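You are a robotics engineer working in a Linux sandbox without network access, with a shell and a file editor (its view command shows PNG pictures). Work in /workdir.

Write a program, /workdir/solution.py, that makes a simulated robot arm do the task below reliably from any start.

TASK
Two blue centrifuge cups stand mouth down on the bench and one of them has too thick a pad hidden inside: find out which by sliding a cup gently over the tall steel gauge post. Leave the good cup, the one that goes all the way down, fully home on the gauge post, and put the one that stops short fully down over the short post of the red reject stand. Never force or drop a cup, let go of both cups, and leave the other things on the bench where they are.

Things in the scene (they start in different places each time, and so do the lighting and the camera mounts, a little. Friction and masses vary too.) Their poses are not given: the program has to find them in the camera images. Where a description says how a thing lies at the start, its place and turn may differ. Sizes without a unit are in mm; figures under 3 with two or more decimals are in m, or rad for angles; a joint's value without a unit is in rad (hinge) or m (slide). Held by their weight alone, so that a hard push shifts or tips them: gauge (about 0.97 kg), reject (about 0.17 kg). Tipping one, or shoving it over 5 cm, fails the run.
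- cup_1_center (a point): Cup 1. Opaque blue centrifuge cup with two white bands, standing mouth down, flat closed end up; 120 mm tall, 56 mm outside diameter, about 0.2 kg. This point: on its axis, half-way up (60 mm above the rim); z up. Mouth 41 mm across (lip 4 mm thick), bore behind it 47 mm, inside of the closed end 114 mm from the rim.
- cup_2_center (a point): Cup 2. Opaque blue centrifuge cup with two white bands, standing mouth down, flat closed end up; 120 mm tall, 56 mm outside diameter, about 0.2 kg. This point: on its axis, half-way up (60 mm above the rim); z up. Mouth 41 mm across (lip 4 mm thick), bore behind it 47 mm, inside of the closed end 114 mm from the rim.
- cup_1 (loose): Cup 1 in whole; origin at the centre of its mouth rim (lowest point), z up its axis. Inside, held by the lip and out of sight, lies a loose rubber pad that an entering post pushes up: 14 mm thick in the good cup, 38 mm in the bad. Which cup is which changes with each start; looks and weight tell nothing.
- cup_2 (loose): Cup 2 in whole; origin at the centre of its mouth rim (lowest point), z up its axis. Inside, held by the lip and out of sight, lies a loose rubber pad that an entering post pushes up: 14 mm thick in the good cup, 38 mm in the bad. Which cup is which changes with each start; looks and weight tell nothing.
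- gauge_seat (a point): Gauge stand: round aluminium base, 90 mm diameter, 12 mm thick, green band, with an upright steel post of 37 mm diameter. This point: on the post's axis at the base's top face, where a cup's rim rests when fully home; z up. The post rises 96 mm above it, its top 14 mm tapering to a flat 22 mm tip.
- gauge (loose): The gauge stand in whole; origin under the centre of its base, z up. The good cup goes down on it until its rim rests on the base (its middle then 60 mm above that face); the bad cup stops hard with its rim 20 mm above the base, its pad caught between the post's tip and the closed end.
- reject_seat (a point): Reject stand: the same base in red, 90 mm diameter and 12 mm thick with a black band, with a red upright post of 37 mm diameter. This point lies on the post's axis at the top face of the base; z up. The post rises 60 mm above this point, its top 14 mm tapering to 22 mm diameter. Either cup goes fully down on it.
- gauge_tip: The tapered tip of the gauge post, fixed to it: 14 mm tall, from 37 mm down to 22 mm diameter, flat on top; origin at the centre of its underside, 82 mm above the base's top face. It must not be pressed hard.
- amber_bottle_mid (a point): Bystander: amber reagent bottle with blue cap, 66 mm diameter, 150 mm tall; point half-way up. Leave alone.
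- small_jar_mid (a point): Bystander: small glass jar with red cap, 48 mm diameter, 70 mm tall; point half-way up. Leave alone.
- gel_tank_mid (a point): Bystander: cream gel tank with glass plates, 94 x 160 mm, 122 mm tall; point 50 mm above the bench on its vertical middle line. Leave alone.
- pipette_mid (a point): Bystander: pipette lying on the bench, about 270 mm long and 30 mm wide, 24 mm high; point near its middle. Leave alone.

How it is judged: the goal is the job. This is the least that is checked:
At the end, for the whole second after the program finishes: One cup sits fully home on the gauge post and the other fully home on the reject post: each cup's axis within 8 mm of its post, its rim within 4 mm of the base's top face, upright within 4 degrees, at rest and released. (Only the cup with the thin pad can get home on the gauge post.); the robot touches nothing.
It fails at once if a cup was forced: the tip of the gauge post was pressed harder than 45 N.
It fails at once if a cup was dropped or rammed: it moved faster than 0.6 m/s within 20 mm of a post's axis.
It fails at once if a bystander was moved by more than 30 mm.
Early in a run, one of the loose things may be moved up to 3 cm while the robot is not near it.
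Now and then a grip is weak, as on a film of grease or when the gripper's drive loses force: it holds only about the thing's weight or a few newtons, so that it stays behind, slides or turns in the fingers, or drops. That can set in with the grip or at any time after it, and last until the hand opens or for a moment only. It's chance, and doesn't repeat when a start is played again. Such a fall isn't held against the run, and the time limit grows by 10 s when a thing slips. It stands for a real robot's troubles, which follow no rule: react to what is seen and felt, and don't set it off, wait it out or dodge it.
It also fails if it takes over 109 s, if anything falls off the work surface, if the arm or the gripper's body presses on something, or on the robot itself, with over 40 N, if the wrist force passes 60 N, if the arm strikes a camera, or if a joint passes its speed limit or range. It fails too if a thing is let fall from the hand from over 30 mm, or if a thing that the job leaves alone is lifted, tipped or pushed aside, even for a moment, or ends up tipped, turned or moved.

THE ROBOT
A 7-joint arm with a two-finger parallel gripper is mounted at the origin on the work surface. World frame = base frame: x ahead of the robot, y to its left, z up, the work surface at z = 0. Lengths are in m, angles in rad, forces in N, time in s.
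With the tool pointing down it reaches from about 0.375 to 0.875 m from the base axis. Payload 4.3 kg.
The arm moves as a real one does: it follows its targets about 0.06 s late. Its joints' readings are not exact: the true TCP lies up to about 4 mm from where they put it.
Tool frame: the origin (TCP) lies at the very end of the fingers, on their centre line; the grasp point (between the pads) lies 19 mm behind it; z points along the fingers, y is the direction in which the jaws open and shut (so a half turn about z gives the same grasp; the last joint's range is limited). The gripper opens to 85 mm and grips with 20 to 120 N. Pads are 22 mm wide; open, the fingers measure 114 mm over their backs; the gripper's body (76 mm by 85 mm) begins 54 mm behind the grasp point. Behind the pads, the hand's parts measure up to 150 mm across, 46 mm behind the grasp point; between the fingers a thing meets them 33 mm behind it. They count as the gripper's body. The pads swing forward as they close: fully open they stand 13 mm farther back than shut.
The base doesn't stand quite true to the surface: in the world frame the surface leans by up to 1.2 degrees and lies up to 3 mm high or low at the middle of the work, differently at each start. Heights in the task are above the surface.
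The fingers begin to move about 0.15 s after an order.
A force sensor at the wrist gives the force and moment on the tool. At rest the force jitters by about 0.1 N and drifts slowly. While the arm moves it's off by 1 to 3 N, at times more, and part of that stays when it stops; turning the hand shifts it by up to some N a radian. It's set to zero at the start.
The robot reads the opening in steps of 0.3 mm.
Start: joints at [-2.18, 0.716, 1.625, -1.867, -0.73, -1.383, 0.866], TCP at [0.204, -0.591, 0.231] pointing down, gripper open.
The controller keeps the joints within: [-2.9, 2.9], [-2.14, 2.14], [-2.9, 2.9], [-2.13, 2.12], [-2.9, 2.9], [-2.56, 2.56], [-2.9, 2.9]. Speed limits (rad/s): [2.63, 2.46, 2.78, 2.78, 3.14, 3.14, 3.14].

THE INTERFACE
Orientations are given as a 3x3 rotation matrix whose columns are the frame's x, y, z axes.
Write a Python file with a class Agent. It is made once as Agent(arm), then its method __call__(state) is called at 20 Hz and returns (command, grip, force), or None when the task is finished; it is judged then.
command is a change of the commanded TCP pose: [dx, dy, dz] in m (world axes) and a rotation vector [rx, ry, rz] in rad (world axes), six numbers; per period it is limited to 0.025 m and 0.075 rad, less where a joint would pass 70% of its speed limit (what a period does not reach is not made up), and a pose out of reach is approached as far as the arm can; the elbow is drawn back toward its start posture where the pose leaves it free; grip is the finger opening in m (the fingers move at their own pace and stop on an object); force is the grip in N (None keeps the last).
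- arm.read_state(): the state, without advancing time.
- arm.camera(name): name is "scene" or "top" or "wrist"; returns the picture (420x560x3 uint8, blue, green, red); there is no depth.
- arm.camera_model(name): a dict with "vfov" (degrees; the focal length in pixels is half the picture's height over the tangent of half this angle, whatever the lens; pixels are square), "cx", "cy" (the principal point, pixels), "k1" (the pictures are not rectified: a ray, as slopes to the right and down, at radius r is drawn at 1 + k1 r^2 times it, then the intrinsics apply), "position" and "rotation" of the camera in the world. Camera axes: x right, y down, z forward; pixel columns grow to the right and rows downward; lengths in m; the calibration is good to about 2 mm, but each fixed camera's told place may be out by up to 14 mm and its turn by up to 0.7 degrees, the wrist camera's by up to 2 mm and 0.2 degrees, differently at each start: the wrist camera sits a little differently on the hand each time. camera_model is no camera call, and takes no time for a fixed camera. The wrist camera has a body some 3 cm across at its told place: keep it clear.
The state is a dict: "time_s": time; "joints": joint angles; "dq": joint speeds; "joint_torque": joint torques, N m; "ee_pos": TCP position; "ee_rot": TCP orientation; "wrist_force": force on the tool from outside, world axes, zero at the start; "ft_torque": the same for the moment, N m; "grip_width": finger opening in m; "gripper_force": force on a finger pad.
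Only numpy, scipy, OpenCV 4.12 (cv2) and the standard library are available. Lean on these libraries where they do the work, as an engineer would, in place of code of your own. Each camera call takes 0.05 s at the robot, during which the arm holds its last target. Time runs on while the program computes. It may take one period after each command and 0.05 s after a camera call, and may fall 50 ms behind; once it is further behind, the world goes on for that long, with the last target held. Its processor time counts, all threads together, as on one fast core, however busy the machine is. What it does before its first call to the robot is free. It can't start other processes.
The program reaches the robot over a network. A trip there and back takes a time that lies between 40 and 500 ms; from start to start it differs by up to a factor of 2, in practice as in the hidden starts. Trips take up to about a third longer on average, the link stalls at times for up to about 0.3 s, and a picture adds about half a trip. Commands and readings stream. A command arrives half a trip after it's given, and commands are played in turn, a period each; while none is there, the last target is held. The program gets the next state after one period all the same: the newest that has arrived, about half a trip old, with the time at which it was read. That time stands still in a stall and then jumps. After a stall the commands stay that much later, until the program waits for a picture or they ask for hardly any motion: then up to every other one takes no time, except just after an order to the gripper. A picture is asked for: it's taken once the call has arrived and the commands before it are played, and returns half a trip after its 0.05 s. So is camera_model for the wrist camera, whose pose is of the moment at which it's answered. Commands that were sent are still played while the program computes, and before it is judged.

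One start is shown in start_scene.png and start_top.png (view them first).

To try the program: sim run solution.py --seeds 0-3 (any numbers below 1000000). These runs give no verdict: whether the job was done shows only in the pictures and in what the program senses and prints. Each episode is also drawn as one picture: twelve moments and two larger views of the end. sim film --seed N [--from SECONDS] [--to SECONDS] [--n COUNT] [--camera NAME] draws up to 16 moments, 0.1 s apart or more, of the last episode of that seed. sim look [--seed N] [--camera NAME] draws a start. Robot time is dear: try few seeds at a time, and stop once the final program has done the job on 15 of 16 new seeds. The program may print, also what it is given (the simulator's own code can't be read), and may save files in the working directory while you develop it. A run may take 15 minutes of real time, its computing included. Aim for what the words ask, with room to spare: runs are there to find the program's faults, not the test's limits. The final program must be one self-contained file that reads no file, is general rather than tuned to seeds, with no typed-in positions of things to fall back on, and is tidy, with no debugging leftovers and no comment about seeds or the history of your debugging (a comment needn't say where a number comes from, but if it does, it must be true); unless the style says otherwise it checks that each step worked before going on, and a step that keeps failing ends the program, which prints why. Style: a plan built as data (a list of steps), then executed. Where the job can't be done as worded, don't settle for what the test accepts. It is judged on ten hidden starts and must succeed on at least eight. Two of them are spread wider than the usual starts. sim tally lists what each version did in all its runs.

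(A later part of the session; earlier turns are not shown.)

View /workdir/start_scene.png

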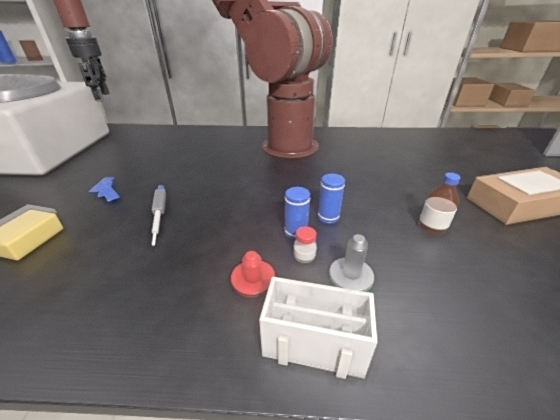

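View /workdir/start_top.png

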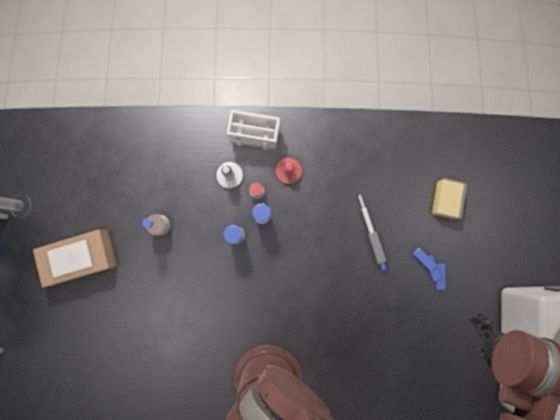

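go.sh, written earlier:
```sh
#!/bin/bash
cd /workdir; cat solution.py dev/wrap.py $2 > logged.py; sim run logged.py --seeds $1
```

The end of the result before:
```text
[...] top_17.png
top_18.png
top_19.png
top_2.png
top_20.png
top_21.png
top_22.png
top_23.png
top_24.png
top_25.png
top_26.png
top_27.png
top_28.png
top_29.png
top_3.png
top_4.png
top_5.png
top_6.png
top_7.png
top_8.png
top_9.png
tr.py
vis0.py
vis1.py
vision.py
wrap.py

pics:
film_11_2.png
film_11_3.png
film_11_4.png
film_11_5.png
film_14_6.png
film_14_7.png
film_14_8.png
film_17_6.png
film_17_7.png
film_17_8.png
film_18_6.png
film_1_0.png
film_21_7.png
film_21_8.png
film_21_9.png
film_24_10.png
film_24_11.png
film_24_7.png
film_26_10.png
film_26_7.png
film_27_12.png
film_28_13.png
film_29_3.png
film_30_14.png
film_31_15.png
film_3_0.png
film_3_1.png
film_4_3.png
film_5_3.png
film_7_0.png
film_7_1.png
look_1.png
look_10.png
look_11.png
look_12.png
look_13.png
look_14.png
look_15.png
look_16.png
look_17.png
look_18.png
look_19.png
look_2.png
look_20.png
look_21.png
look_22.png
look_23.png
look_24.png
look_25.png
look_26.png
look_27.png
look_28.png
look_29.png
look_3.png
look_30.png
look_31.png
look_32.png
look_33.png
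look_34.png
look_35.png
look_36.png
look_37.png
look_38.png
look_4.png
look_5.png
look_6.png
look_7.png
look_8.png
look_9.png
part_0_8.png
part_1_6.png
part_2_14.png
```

```bash
cd /workdir && sed -n 1040,1200p solution.py; wc -l solution.py; cat dev/go.sh dev/wrap.py dev/ed.py
```

```text
        yield from robot.close_hand()
        cup.in_hand = grip

    def stand_up(self, cup):
        """Lean the hand over the other way, which turns the cup mouth down, and set it on the bench."""
        robot = self.robot
        spot, yaw = self.bench.surface_at(cup.pose.at(CUP_HEIGHT / 2)), robot.target[3]
        over = aligned_pose(cup.in_hand, spot.slid(0.035), yaw)
        yield from robot.move((raised(robot.target, over[2] - 0.04), LIFT_SPEED), (over, LIFT_SPEED))
        self.check_grip(cup, robot.wrist_view())
        yield from self.set_down(aligned_pose(cup.in_hand, spot, yaw), STANDING_DOUBT)

    # Parts of steps

    def held(self, cup):
        """Where a held cup is."""
        return cup.in_hand.from_frame(*self.robot.tool)

    def aimed(self, cup):
        """Where a held cup will be once the arm has caught up with its commands."""
        return cup.in_hand.from_frame(self.robot.target[:3], tool_rotation(self.robot.target))

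    def work_yaw(self, cup):
        return clear_yaw(cup.pose, self.robot.target, self.bench.obstacles(cup, self.bench.stand_under(cup)))

    def look_from(self, pose):
        """Go there empty-handed, above everything on the bench, and take a wrist picture."""
        robot = self.robot
        yield from robot.open_hand()
        clear = raised(robot.target, HOVER_HEIGHT)
        yield from robot.move((clear, LIFT_SPEED), *arc(clear, pose, FREE_SPEED))
        return (yield from robot.steady_view())

    def lower_on_post(self, cup, stand, stop):
        """Slide the cup on down the post through a height where it may stop. Returns whether it did."""
        robot, up = self.robot, stand.seat.direction
        for _ in range(MAX_TRIES):
            expected = shifted(robot.target, (stop - stand.seat.height_of(self.aimed(cup).origin)) * up)
            robot.minding_grip = True
            try:
                return (yield from robot.touch_down(expected, up, stand.doubt))
            except GripShifted:
                self.check_grip(cup, robot.wrist_view())
            finally:
                robot.minding_grip = False
        raise StepFailed("the grip keeps shifting")

    def set_down(self, pose, doubt):
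        """Lower the held cup to the bench, which it should meet with the tool at this pose."""
        yield from self.robot.descend((shifted(pose, 0.02 * UP), LIFT_SPEED))
        yield from self.robot.touch_down(pose, UP, doubt)

    def check_grip(self, cup, view):
        """Measure how the cup sits in the fingers, and return how far it has slid out since last time."""
        before, tool = cup.in_hand, self.robot.tool
        guesses = []
        for angle in np.radians([0, 8, -8, 16, -16]):
            turn = Rotation.from_rotvec([0, angle, 0]).as_matrix()
            guesses += [before.from_frame(PINCH - turn @ PINCH + slide * UP, turn).from_frame(*tool)
                        for slide in (0, 0.007, -0.007, 0.014, -0.014, 0.021, 0.028)]
        pose, match = best_cup_fit(view, guesses, 0.6, lean=0.1)
        if match < 0.45:
            raise StepFailed("the cup is not to be seen in the fingers")
        cup.in_hand = pose.into_frame(*tool)
        return -before.height_of(cup.in_hand.origin)

    def forget_loose_cup(self):
        """A cup that is no longer gripped has to be looked for, starting under the hand."""
        for cup in self.bench.cups:
            if cup.in_hand is not None and not self.robot.holding:
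                below = self.held(cup).at(CUP_HEIGHT / 2)
                cup.lost = cup.lying or below[2] > CARRY_HEIGHT
                cup.pose, cup.in_hand = Axis(below * [1, 1, 0], UP), None


class Agent:
    def __init__(self, arm):
        self.arm = arm
        self.robot = self.commands = None

    def __call__(self, state):
        if self.robot is None:
            self.robot = Robot(self.arm, state)
            self.commands = Job(self.robot).run()
        self.robot.state = state
        return next(self.commands, None)
1125 solution.py
#!/bin/bash
cd /workdir; cat solution.py dev/wrap.py $2 > logged.py; sim run logged.py --seeds $1

# ---- development logging
import pickle, os, time as _t, builtins
np.set_printoptions(precision=1,suppress=True,linewidth=170)
LOG=dict(states=[],shots=[],events=[]); CUR=['']; RB=[None]
_vi=View.__init__
def _vinit(s,image,model):
    _vi(s,image,model); LOG['shots'].append((CUR[0],image,dict(model),dict(RB[0].state)))
View.__init__=_vinit
def _now(): return RB[0].state['time_s']
def _wrap(name):
    f=getattr(Job,name)
    def g(s,*a):
        CUR[0]=name; RB[0]=s.robot; JB[0]=s; t=_now(); n=len(LOG['states']); LOG['events'].append((t,n,name)); NOTE.clear()
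        try: return (yield from f(s,*a))
        finally:
            F=np.array([x[0]['wrist_force'] for x in LOG['states'][n:]] or [[0,0,0]])
            print(f'{t:5.1f} {name:11s} Fz {F[:,2].min():5.1f}..{F[:,2].max():5.1f} Fxy {np.linalg.norm(F[:,:2],axis=1).max():4.1f} |',' '.join(NOTE))
    g.__name__=name; setattr(Job,name,g)
NOTE=[]; JB=[None]
for n in 'survey locate grasp try_weight lift carry slide_on gauge_depth seat let_go inspect search stand_up locate_lying grasp_lying lay_in_the_clear grasp_slanted'.split():
    if hasattr(Job,n): _wrap(n)
_fit=fit
def fit(view,model,guess,*a,**k):
    p,m=_fit(view,model,guess,*a,**k)
    if len(NOTE)<4:
        h=p.into_frame(*RB[0].tool)
        if RB[0].holding and model is cup_marks: NOTE.append(f'hand{h.origin*1000}{np.degrees(h.direction[:2])}q{m:.2f}')
        else: NOTE.append(f'{p.origin*1000}{np.degrees(p.direction[:2])}q{m:.2f}')
    return p,m
_cr=Robot._creep
def _creep(s,expected,up,doubt):
    r=yield from _cr(s,expected,up,doubt)
    NOTE.append(f'PUSH={r:.1f} err={(s.tool[0]-expected[:3])@up*1000:.1f}'); return r
Robot._creep=_creep
_sm=is_mouth
def is_mouth(view,end):
    r=_sm(view,end); NOTE.append(f'mouth={r}'); LOG.setdefault('ends',[]).append((len(LOG['shots'])-1,end.origin,end.direction)); return r
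_A=Agent
class Agent(_A):
    def __call__(s,st):
        try: c=super().__call__(st)
        except Exception:
            import traceback; print(traceback.format_exc()); c=None
        if c is not None and 'INJECT' in globals(): c=INJECT(s,st,c)
        LOG['states'].append((dict(st),s.robot.target.copy(),CUR[0]))
        if c is None or len(LOG['states'])%100==0:
            if not hasattr(s,'fn'): s.fn=f'/workdir/dev/runs/{_t.time_ns()%10**13//10**3}.pkl'; print(s.fn)
            pickle.dump(LOG,open(s.fn,'wb')) if c is None else None
        return c
def edit(*pairs,fn='/workdir/solution.py'):
    s=open(fn).read()
    for a,b in pairs:
        assert s.count(a)==1,(s.count(a),a)
        s=s.replace(a,b)
    open(fn,'w').write(s)
def between(a,b,fn='/workdir/solution.py'):
    s=open(fn).read(); i=s.index(a); return s[i:s.index(b,i)]
```

```bash
cd /workdir && ls -t dev/runs | head -8; cat > dev/shift.py <<'E'
import pickle,glob,os,numpy as np
for fn in sorted(glob.glob('/workdir/dev/runs/*.pkl'),key=os.path.getmtime)[-7:]:
    L=pickle.load(open(fn,'rb')); S=L['states']
    w=np.array([s[0]['grip_width'] for s in S]); f=np.array([s[0]['gripper_force'] for s in S]); P=np.array([s[0]['ee_pos'] for s in S])
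    held=(w<0.061)&(w>0.05)&(f>10)
    e=np.flatnonzero(np.diff(held.astype(int)))
    print(os.path.basename(fn),'T',round(S[-1][0]['time_s'],1))
    for a,b in zip(e[::2],e[1::2]):
        if b-a<10: continue
        d=np.linalg.norm(P[a:b]-P[a],axis=1)
        print('   held',S[a][2],'->',S[b][2],np.round(P[a]*1000),np.round(P[b]*1000),'end %.0f max %.0f'%(d[-1]*1000,d.max()*1000))
E
python3 dev/shift.py; sim --help; sim tally --help
```

View /workdir/pics/film_27_12.png

```text
1451720167.pkl
1026258388.pkl
888366775.pkl
653595401.pkl
310030706.pkl
310792595.pkl
129349967.pkl
134000072.pkl
129349967.pkl T 34.5
   held grasp -> carry [434.  99.  84.] [537.  91. 252.] end 192 max 192
310792595.pkl T 67.3
   held grasp -> carry [434.  99.  84.] [536.  91. 252.] end 193 max 193
   held grasp -> let_go [615.  79.  82.] [ 687. -137.   89.] end 227 max 284
   held grasp -> let_go [658. 225.  80.] [669.  58.  93.] end 168 max 242
310030706.pkl T 114.8
   held grasp -> carry [ 571. -110.   79.] [ 547. -170.  253.] end 185 max 185
   held grasp_lying -> let_go [ 475. -257.   10.] [ 444. -155.   13.] end 107 max 211
   held grasp_slanted -> let_go [ 427. -199.   16.] [ 436. -179.   95.] end 82 max 114
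   held grasp -> let_go [ 437. -171.   79.] [682. 263. 104.] end 499 max 529
   held grasp -> let_go [545.  64.  82.] [ 631. -214.   92.] end 291 max 339
653595401.pkl T 71.6
   held grasp -> let_go [460. -45.  80.] [527. 330.  90.] end 380 max 425
   held grasp -> let_go [505. 109.  80.] [ 615. -123.   95.] end 258 max 311
888366775.pkl T 59.5
   held grasp -> slide_on [559.  20.  80.] [ 547. -174.  189.] end 225 max 261
   held grasp -> let_go [ 546. -176.  111.] [702. 107.  91.] end 323 max 353
   held grasp -> let_go [549. 156.  81.] [ 545. -176.   91.] end 332 max 373
1026258388.pkl T 68.1
   held grasp -> lift [ 391. -174.   73.] [504. -91. 132.] end 150 max 231
   held grasp -> let_go [503. -89. 107.] [590. 111.  91.] end 219 max 265
   held grasp -> let_go [429.  27.  76.] [504. -90.  89.] end 140 max 228
1451720167.pkl T 98.5
   held grasp -> let_go [ 460. -290.   73.] [598. 121.  92.] end 434 max 469
   held grasp -> carry [607.  41.  80.] [543. -66. 255.] end 210 max 210
   held grasp_lying -> let_go [ 617. -155.   13.] [ 447. -146.   14.] end 169 max 247
   held grasp_slanted -> stand_up [ 458. -114.   17.] [ 458. -114.   23.] end 3 max 3
   held stand_up -> let_go [ 458. -115.   27.] [ 448. -152.   87.] end 71 max 102
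   held grasp -> let_go [ 448. -147.   76.] [ 562. -262.   88.] end 162 max 244
usage: sim [-h] {run,look,film,tally} ...

positional arguments:
  {run,look,film,tally}

options:
  -h, --help            show this help message and exit
usage: sim tally [-h] [program]

positional arguments:
  program

options:
  -h, --help  show this help message and exit
```

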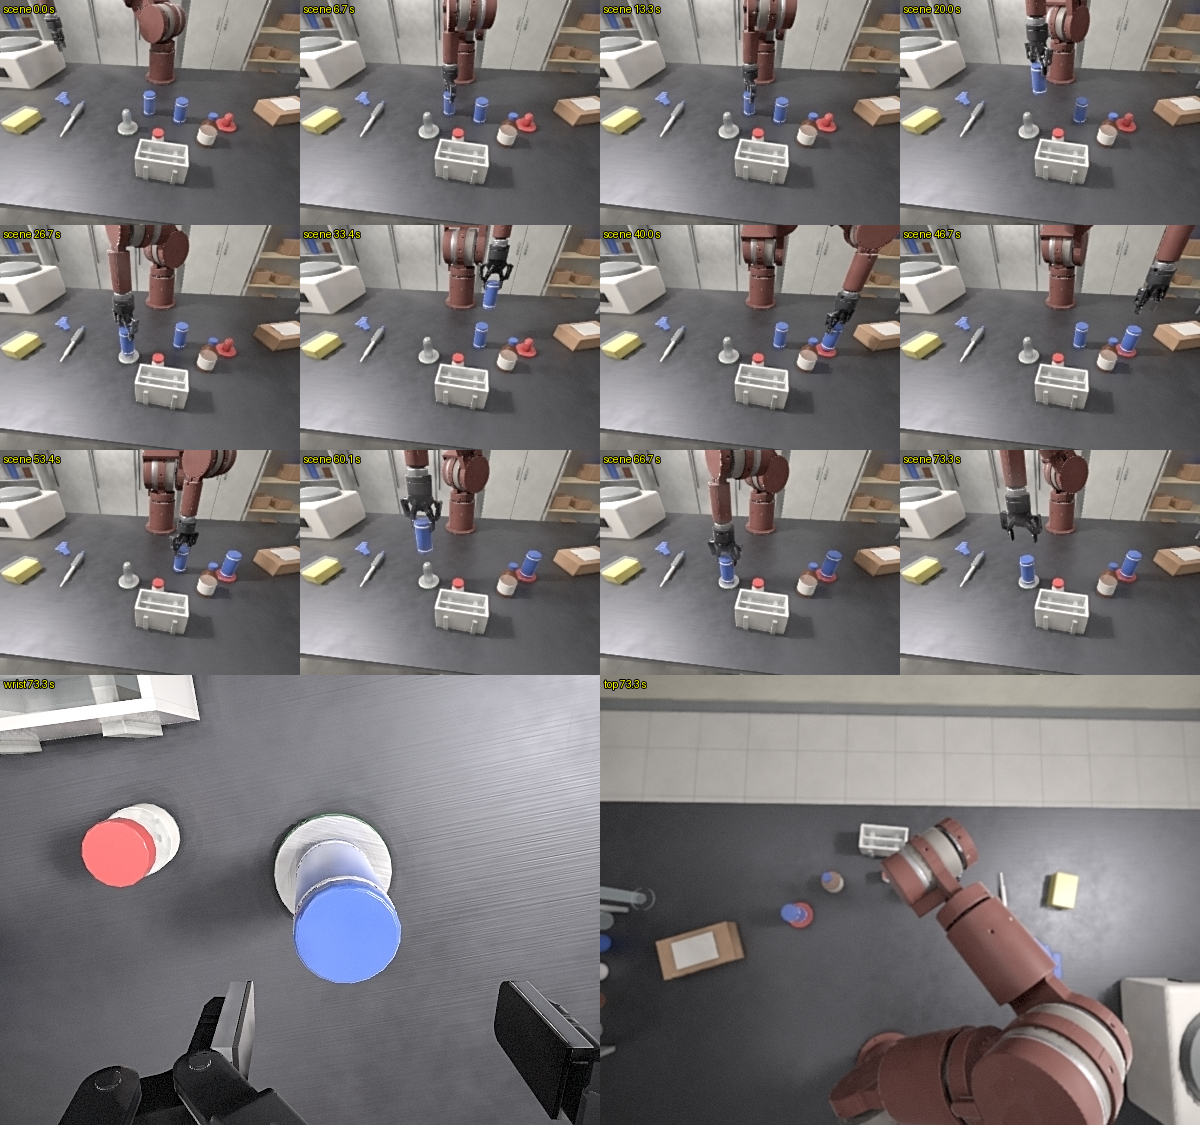

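```bash
cd /workdir && awk 'length>120' solution.py; python3 - <<'E'
import re,ast,collections
s=open('solution.py').read(); t=ast.parse(s)
names=set()
for n in ast.walk(t):
    if isinstance(n,(ast.FunctionDef,ast.ClassDef)): names.add(n.name)
    elif isinstance(n,ast.Name) and isinstance(n.ctx,ast.Store): names.add(n.id)
    elif isinstance(n,ast.Attribute) and isinstance(n.ctx,ast.Store): names.add(n.attr)
    elif isinstance(n,ast.alias): names.add(n.asname or n.name)
print([n for n in names if len(re.findall(r'\b'+re.escape(n)+r'\b',s))<2])
E
grep -n -i "seed\|debug\|todo" solution.py; md5sum solution.py; time sim run solution.py --seeds 100-103; sim tally | tail -2
```

```text
['__call__', '__str__', 'Agent']
b1d04af89aa3bbfc0a5877c308633dff  solution.py
seed 100: ran (62.76 s, 0.39 s of it while the program computed)
  peaks (forces smoothed over 0.04 s; joint_speed as a share of its limit): {'wrist_N': 10.46, 'joint_speed': 0.47}
  printed:
    Done: the good cup is home on the gauge and the bad cup on the reject stand.
seed 101: ran (60.22 s, 0.39 s of it while the program computed)
  peaks (forces smoothed over 0.04 s; joint_speed as a share of its limit): {'wrist_N': 14.19, 'joint_speed': 0.49}
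  printed:
    Done: the good cup is home on the gauge and the bad cup on the reject stand.
seed 102: ran (71.43 s, 0.23 s of it while the program computed)
  peaks (forces smoothed over 0.04 s; joint_speed as a share of its limit): {'wrist_N': 31.44, 'joint_speed': 0.44}
  printed:
    At 8.4 s try_weight(first cup) failed: the cup slid 5 mm in the fingers. Planning again.
    Done: the good cup is home on the gauge and the bad cup on the reject stand.
seed 103: ran (60.43 s, 0.25 s of it while the program computed)
  peaks (forces smoothed over 0.04 s; joint_speed as a share of its limit): {'wrist_N': 15.05, 'joint_speed': 0.5}
  printed:
    Done: the good cup is home on the gauge and the bad cup on the reject stand.
seed 100 drawn, picture: /workdir/pics/film_35_100.png
seed 101 drawn, picture: /workdir/pics/film_35_101.png
seed 102 drawn, picture: /workdir/pics/film_35_102.png
seed 103 drawn, picture: /workdir/pics/film_35_103.png
4 run
version 16, logged.py: 1 runs, on seeds 15; peak wrist force 18 N, highest fall 125 mm, largest shift of a thing to be left alone 449 mm
version 17, solution.py as it stands: 4 runs, on seeds 100-103; peak wrist force 31 N, highest fall 1 mm, largest shift of a thing to be left alone 463 mm

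real	3m51.677s
user	0m0.072s
sys	0m0.025s
```

View /workdir/pics/film_35_100.png

View /workdir/pics/film_35_101.png

View /workdir/pics/film_35_102.png

View /workdir/pics/film_35_103.png

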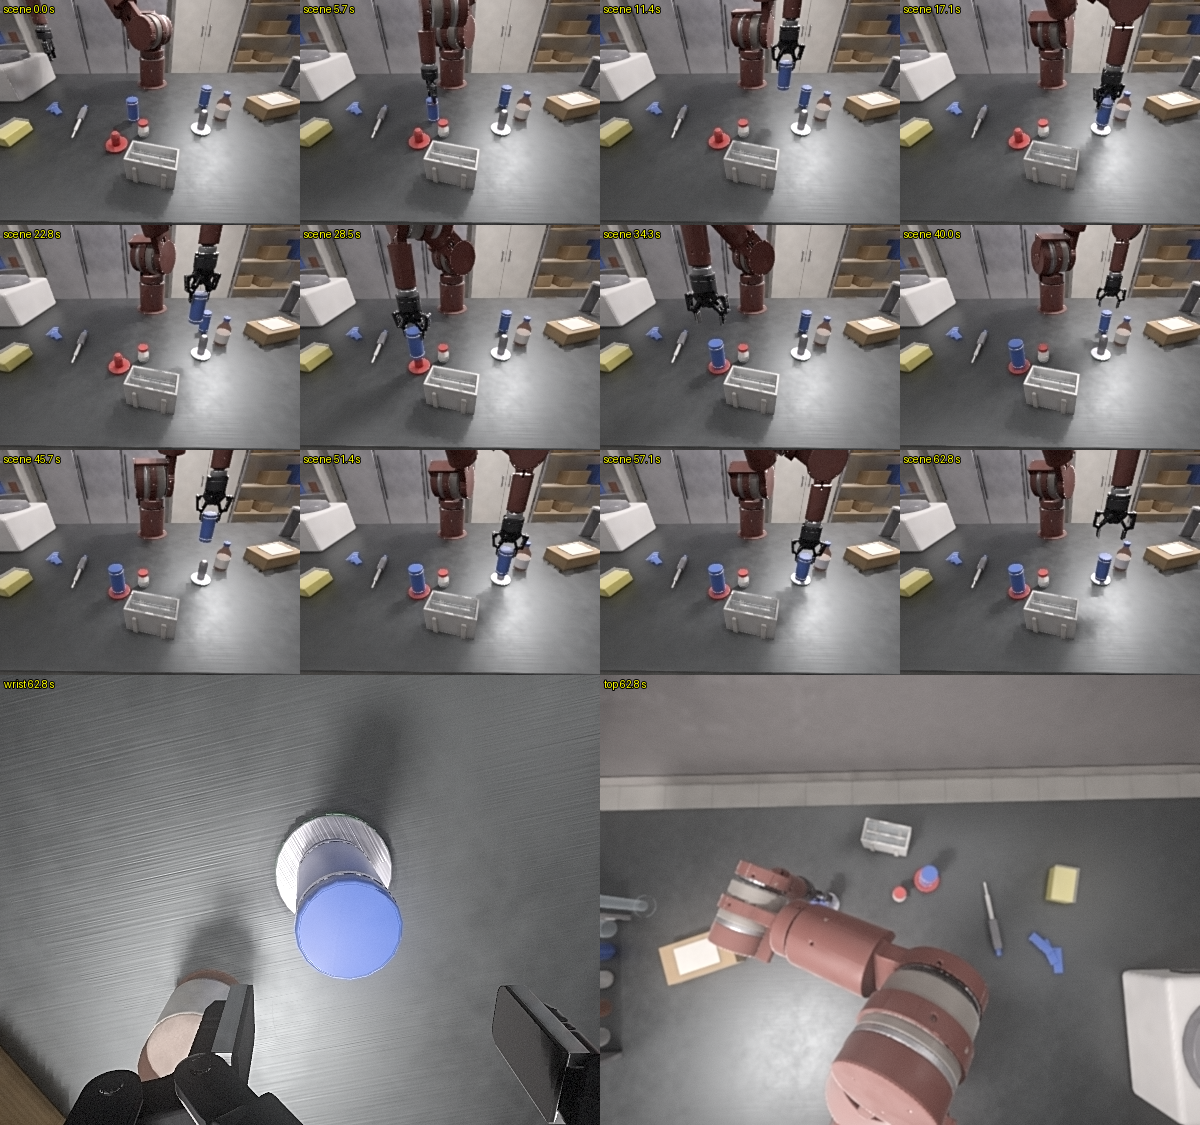

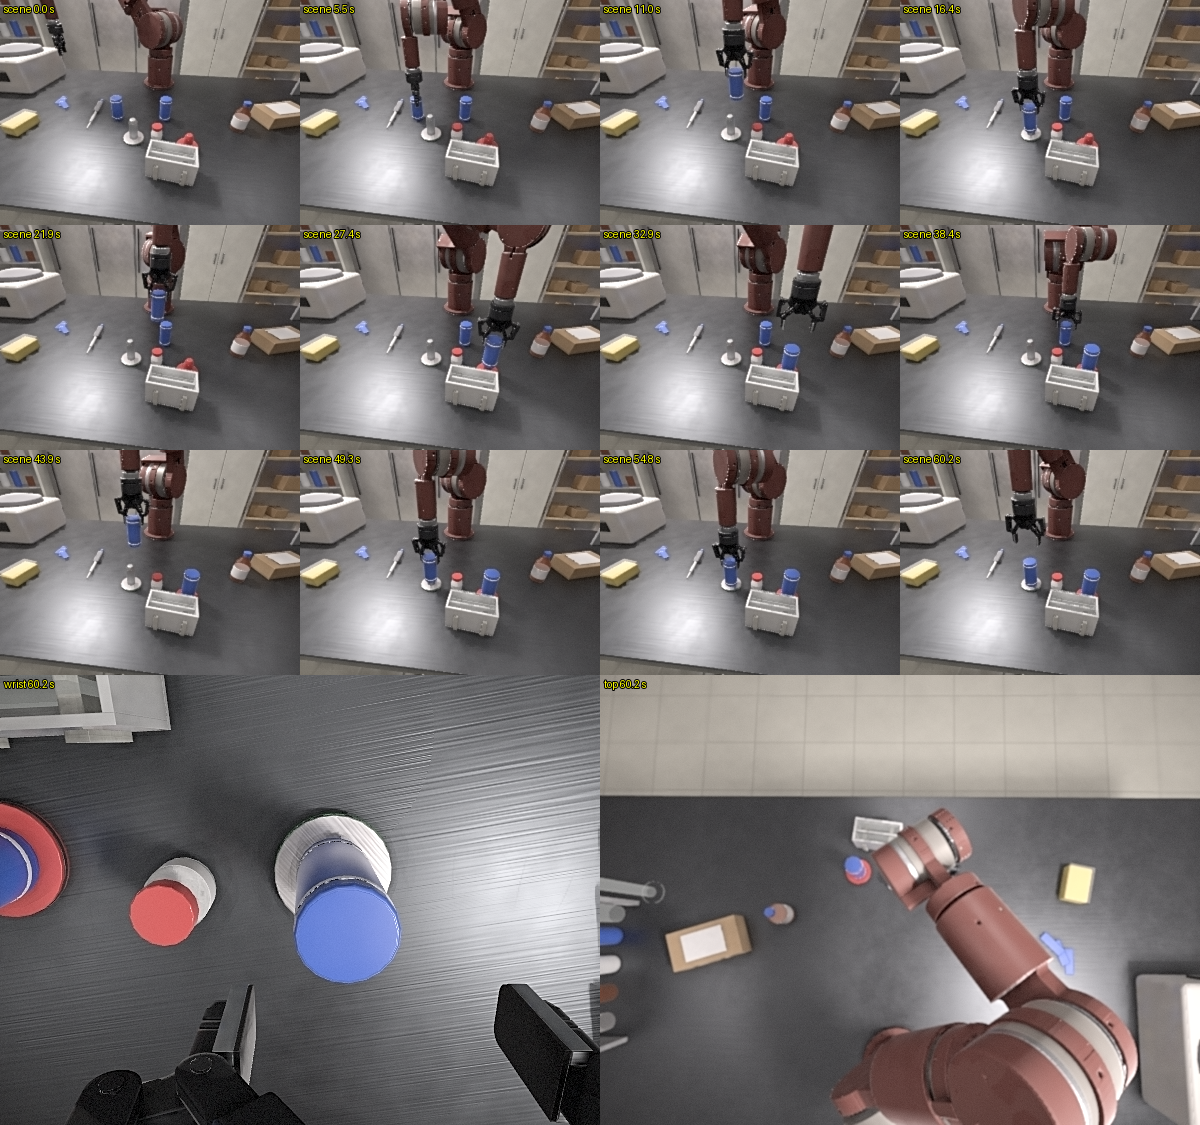

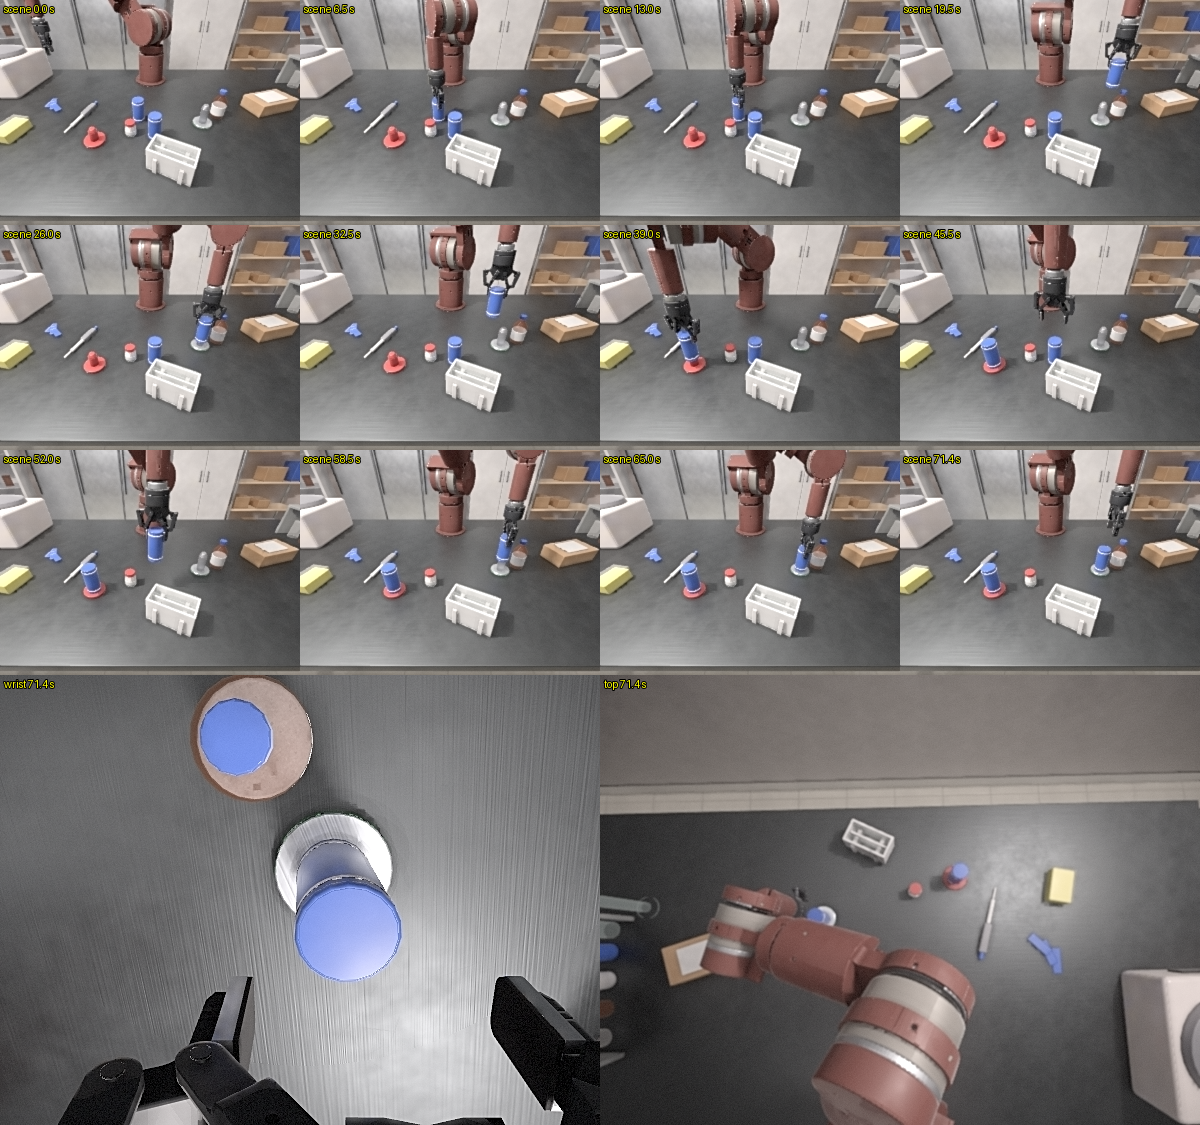

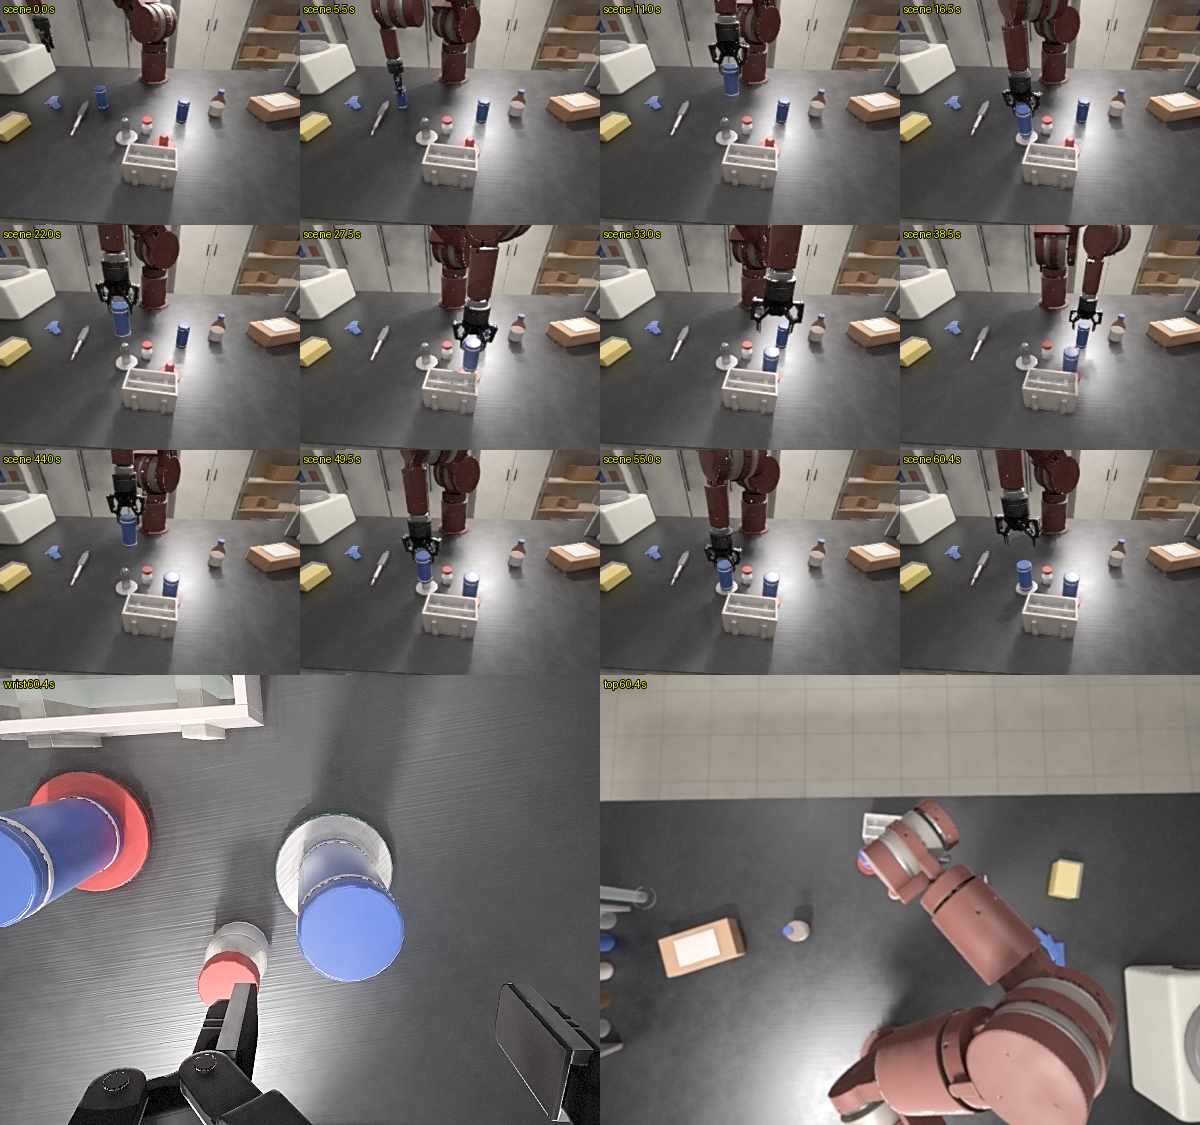

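```bash
cd /workdir && sim run solution.py --seeds 104-107; sim tally | tail -1
```

```text
seed 104: ran (60.48 s, 0.28 s of it while the program computed)
  peaks (forces smoothed over 0.04 s; joint_speed as a share of its limit): {'wrist_N': 20.17, 'joint_speed': 0.5}
  printed:
    Done: the good cup is home on the gauge and the bad cup on the reject stand.
seed 105: ran (50.28 s, 0.27 s of it while the program computed)
  peaks (forces smoothed over 0.04 s; joint_speed as a share of its limit): {'wrist_N': 14.9, 'joint_speed': 0.52}
  printed:
    Done: the good cup is home on the gauge and the bad cup on the reject stand.
seed 106: ran (61.37 s, 0.25 s of it while the program computed)
  peaks (forces smoothed over 0.04 s; joint_speed as a share of its limit): {'wrist_N': 22.6, 'joint_speed': 0.5}
  printed:
    Done: the good cup is home on the gauge and the bad cup on the reject stand.
seed 107: ran (64.1 s, 0.26 s of it while the program computed)
  peaks (forces smoothed over 0.04 s; joint_speed as a share of its limit): {'wrist_N': 16.72, 'joint_speed': 0.33}
  printed:
    Done: the good cup is home on the gauge and the bad cup on the reject stand.
seed 104 drawn, picture: /workdir/pics/film_39_104.png
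seed 105 drawn, picture: /workdir/pics/film_39_105.png
seed 106 drawn, picture: /workdir/pics/film_39_106.png
seed 107 drawn, picture: /workdir/pics/film_39_107.png
4 run
version 17, solution.py as it stands: 8 runs, on seeds 100-107; peak wrist force 31 N, highest fall 1 mm, largest shift of a thing to be left alone 518 mm
```

View /workdir/pics/film_39_104.png

View /workdir/pics/film_39_105.png

View /workdir/pics/film_39_106.png

View /workdir/pics/film_39_107.png

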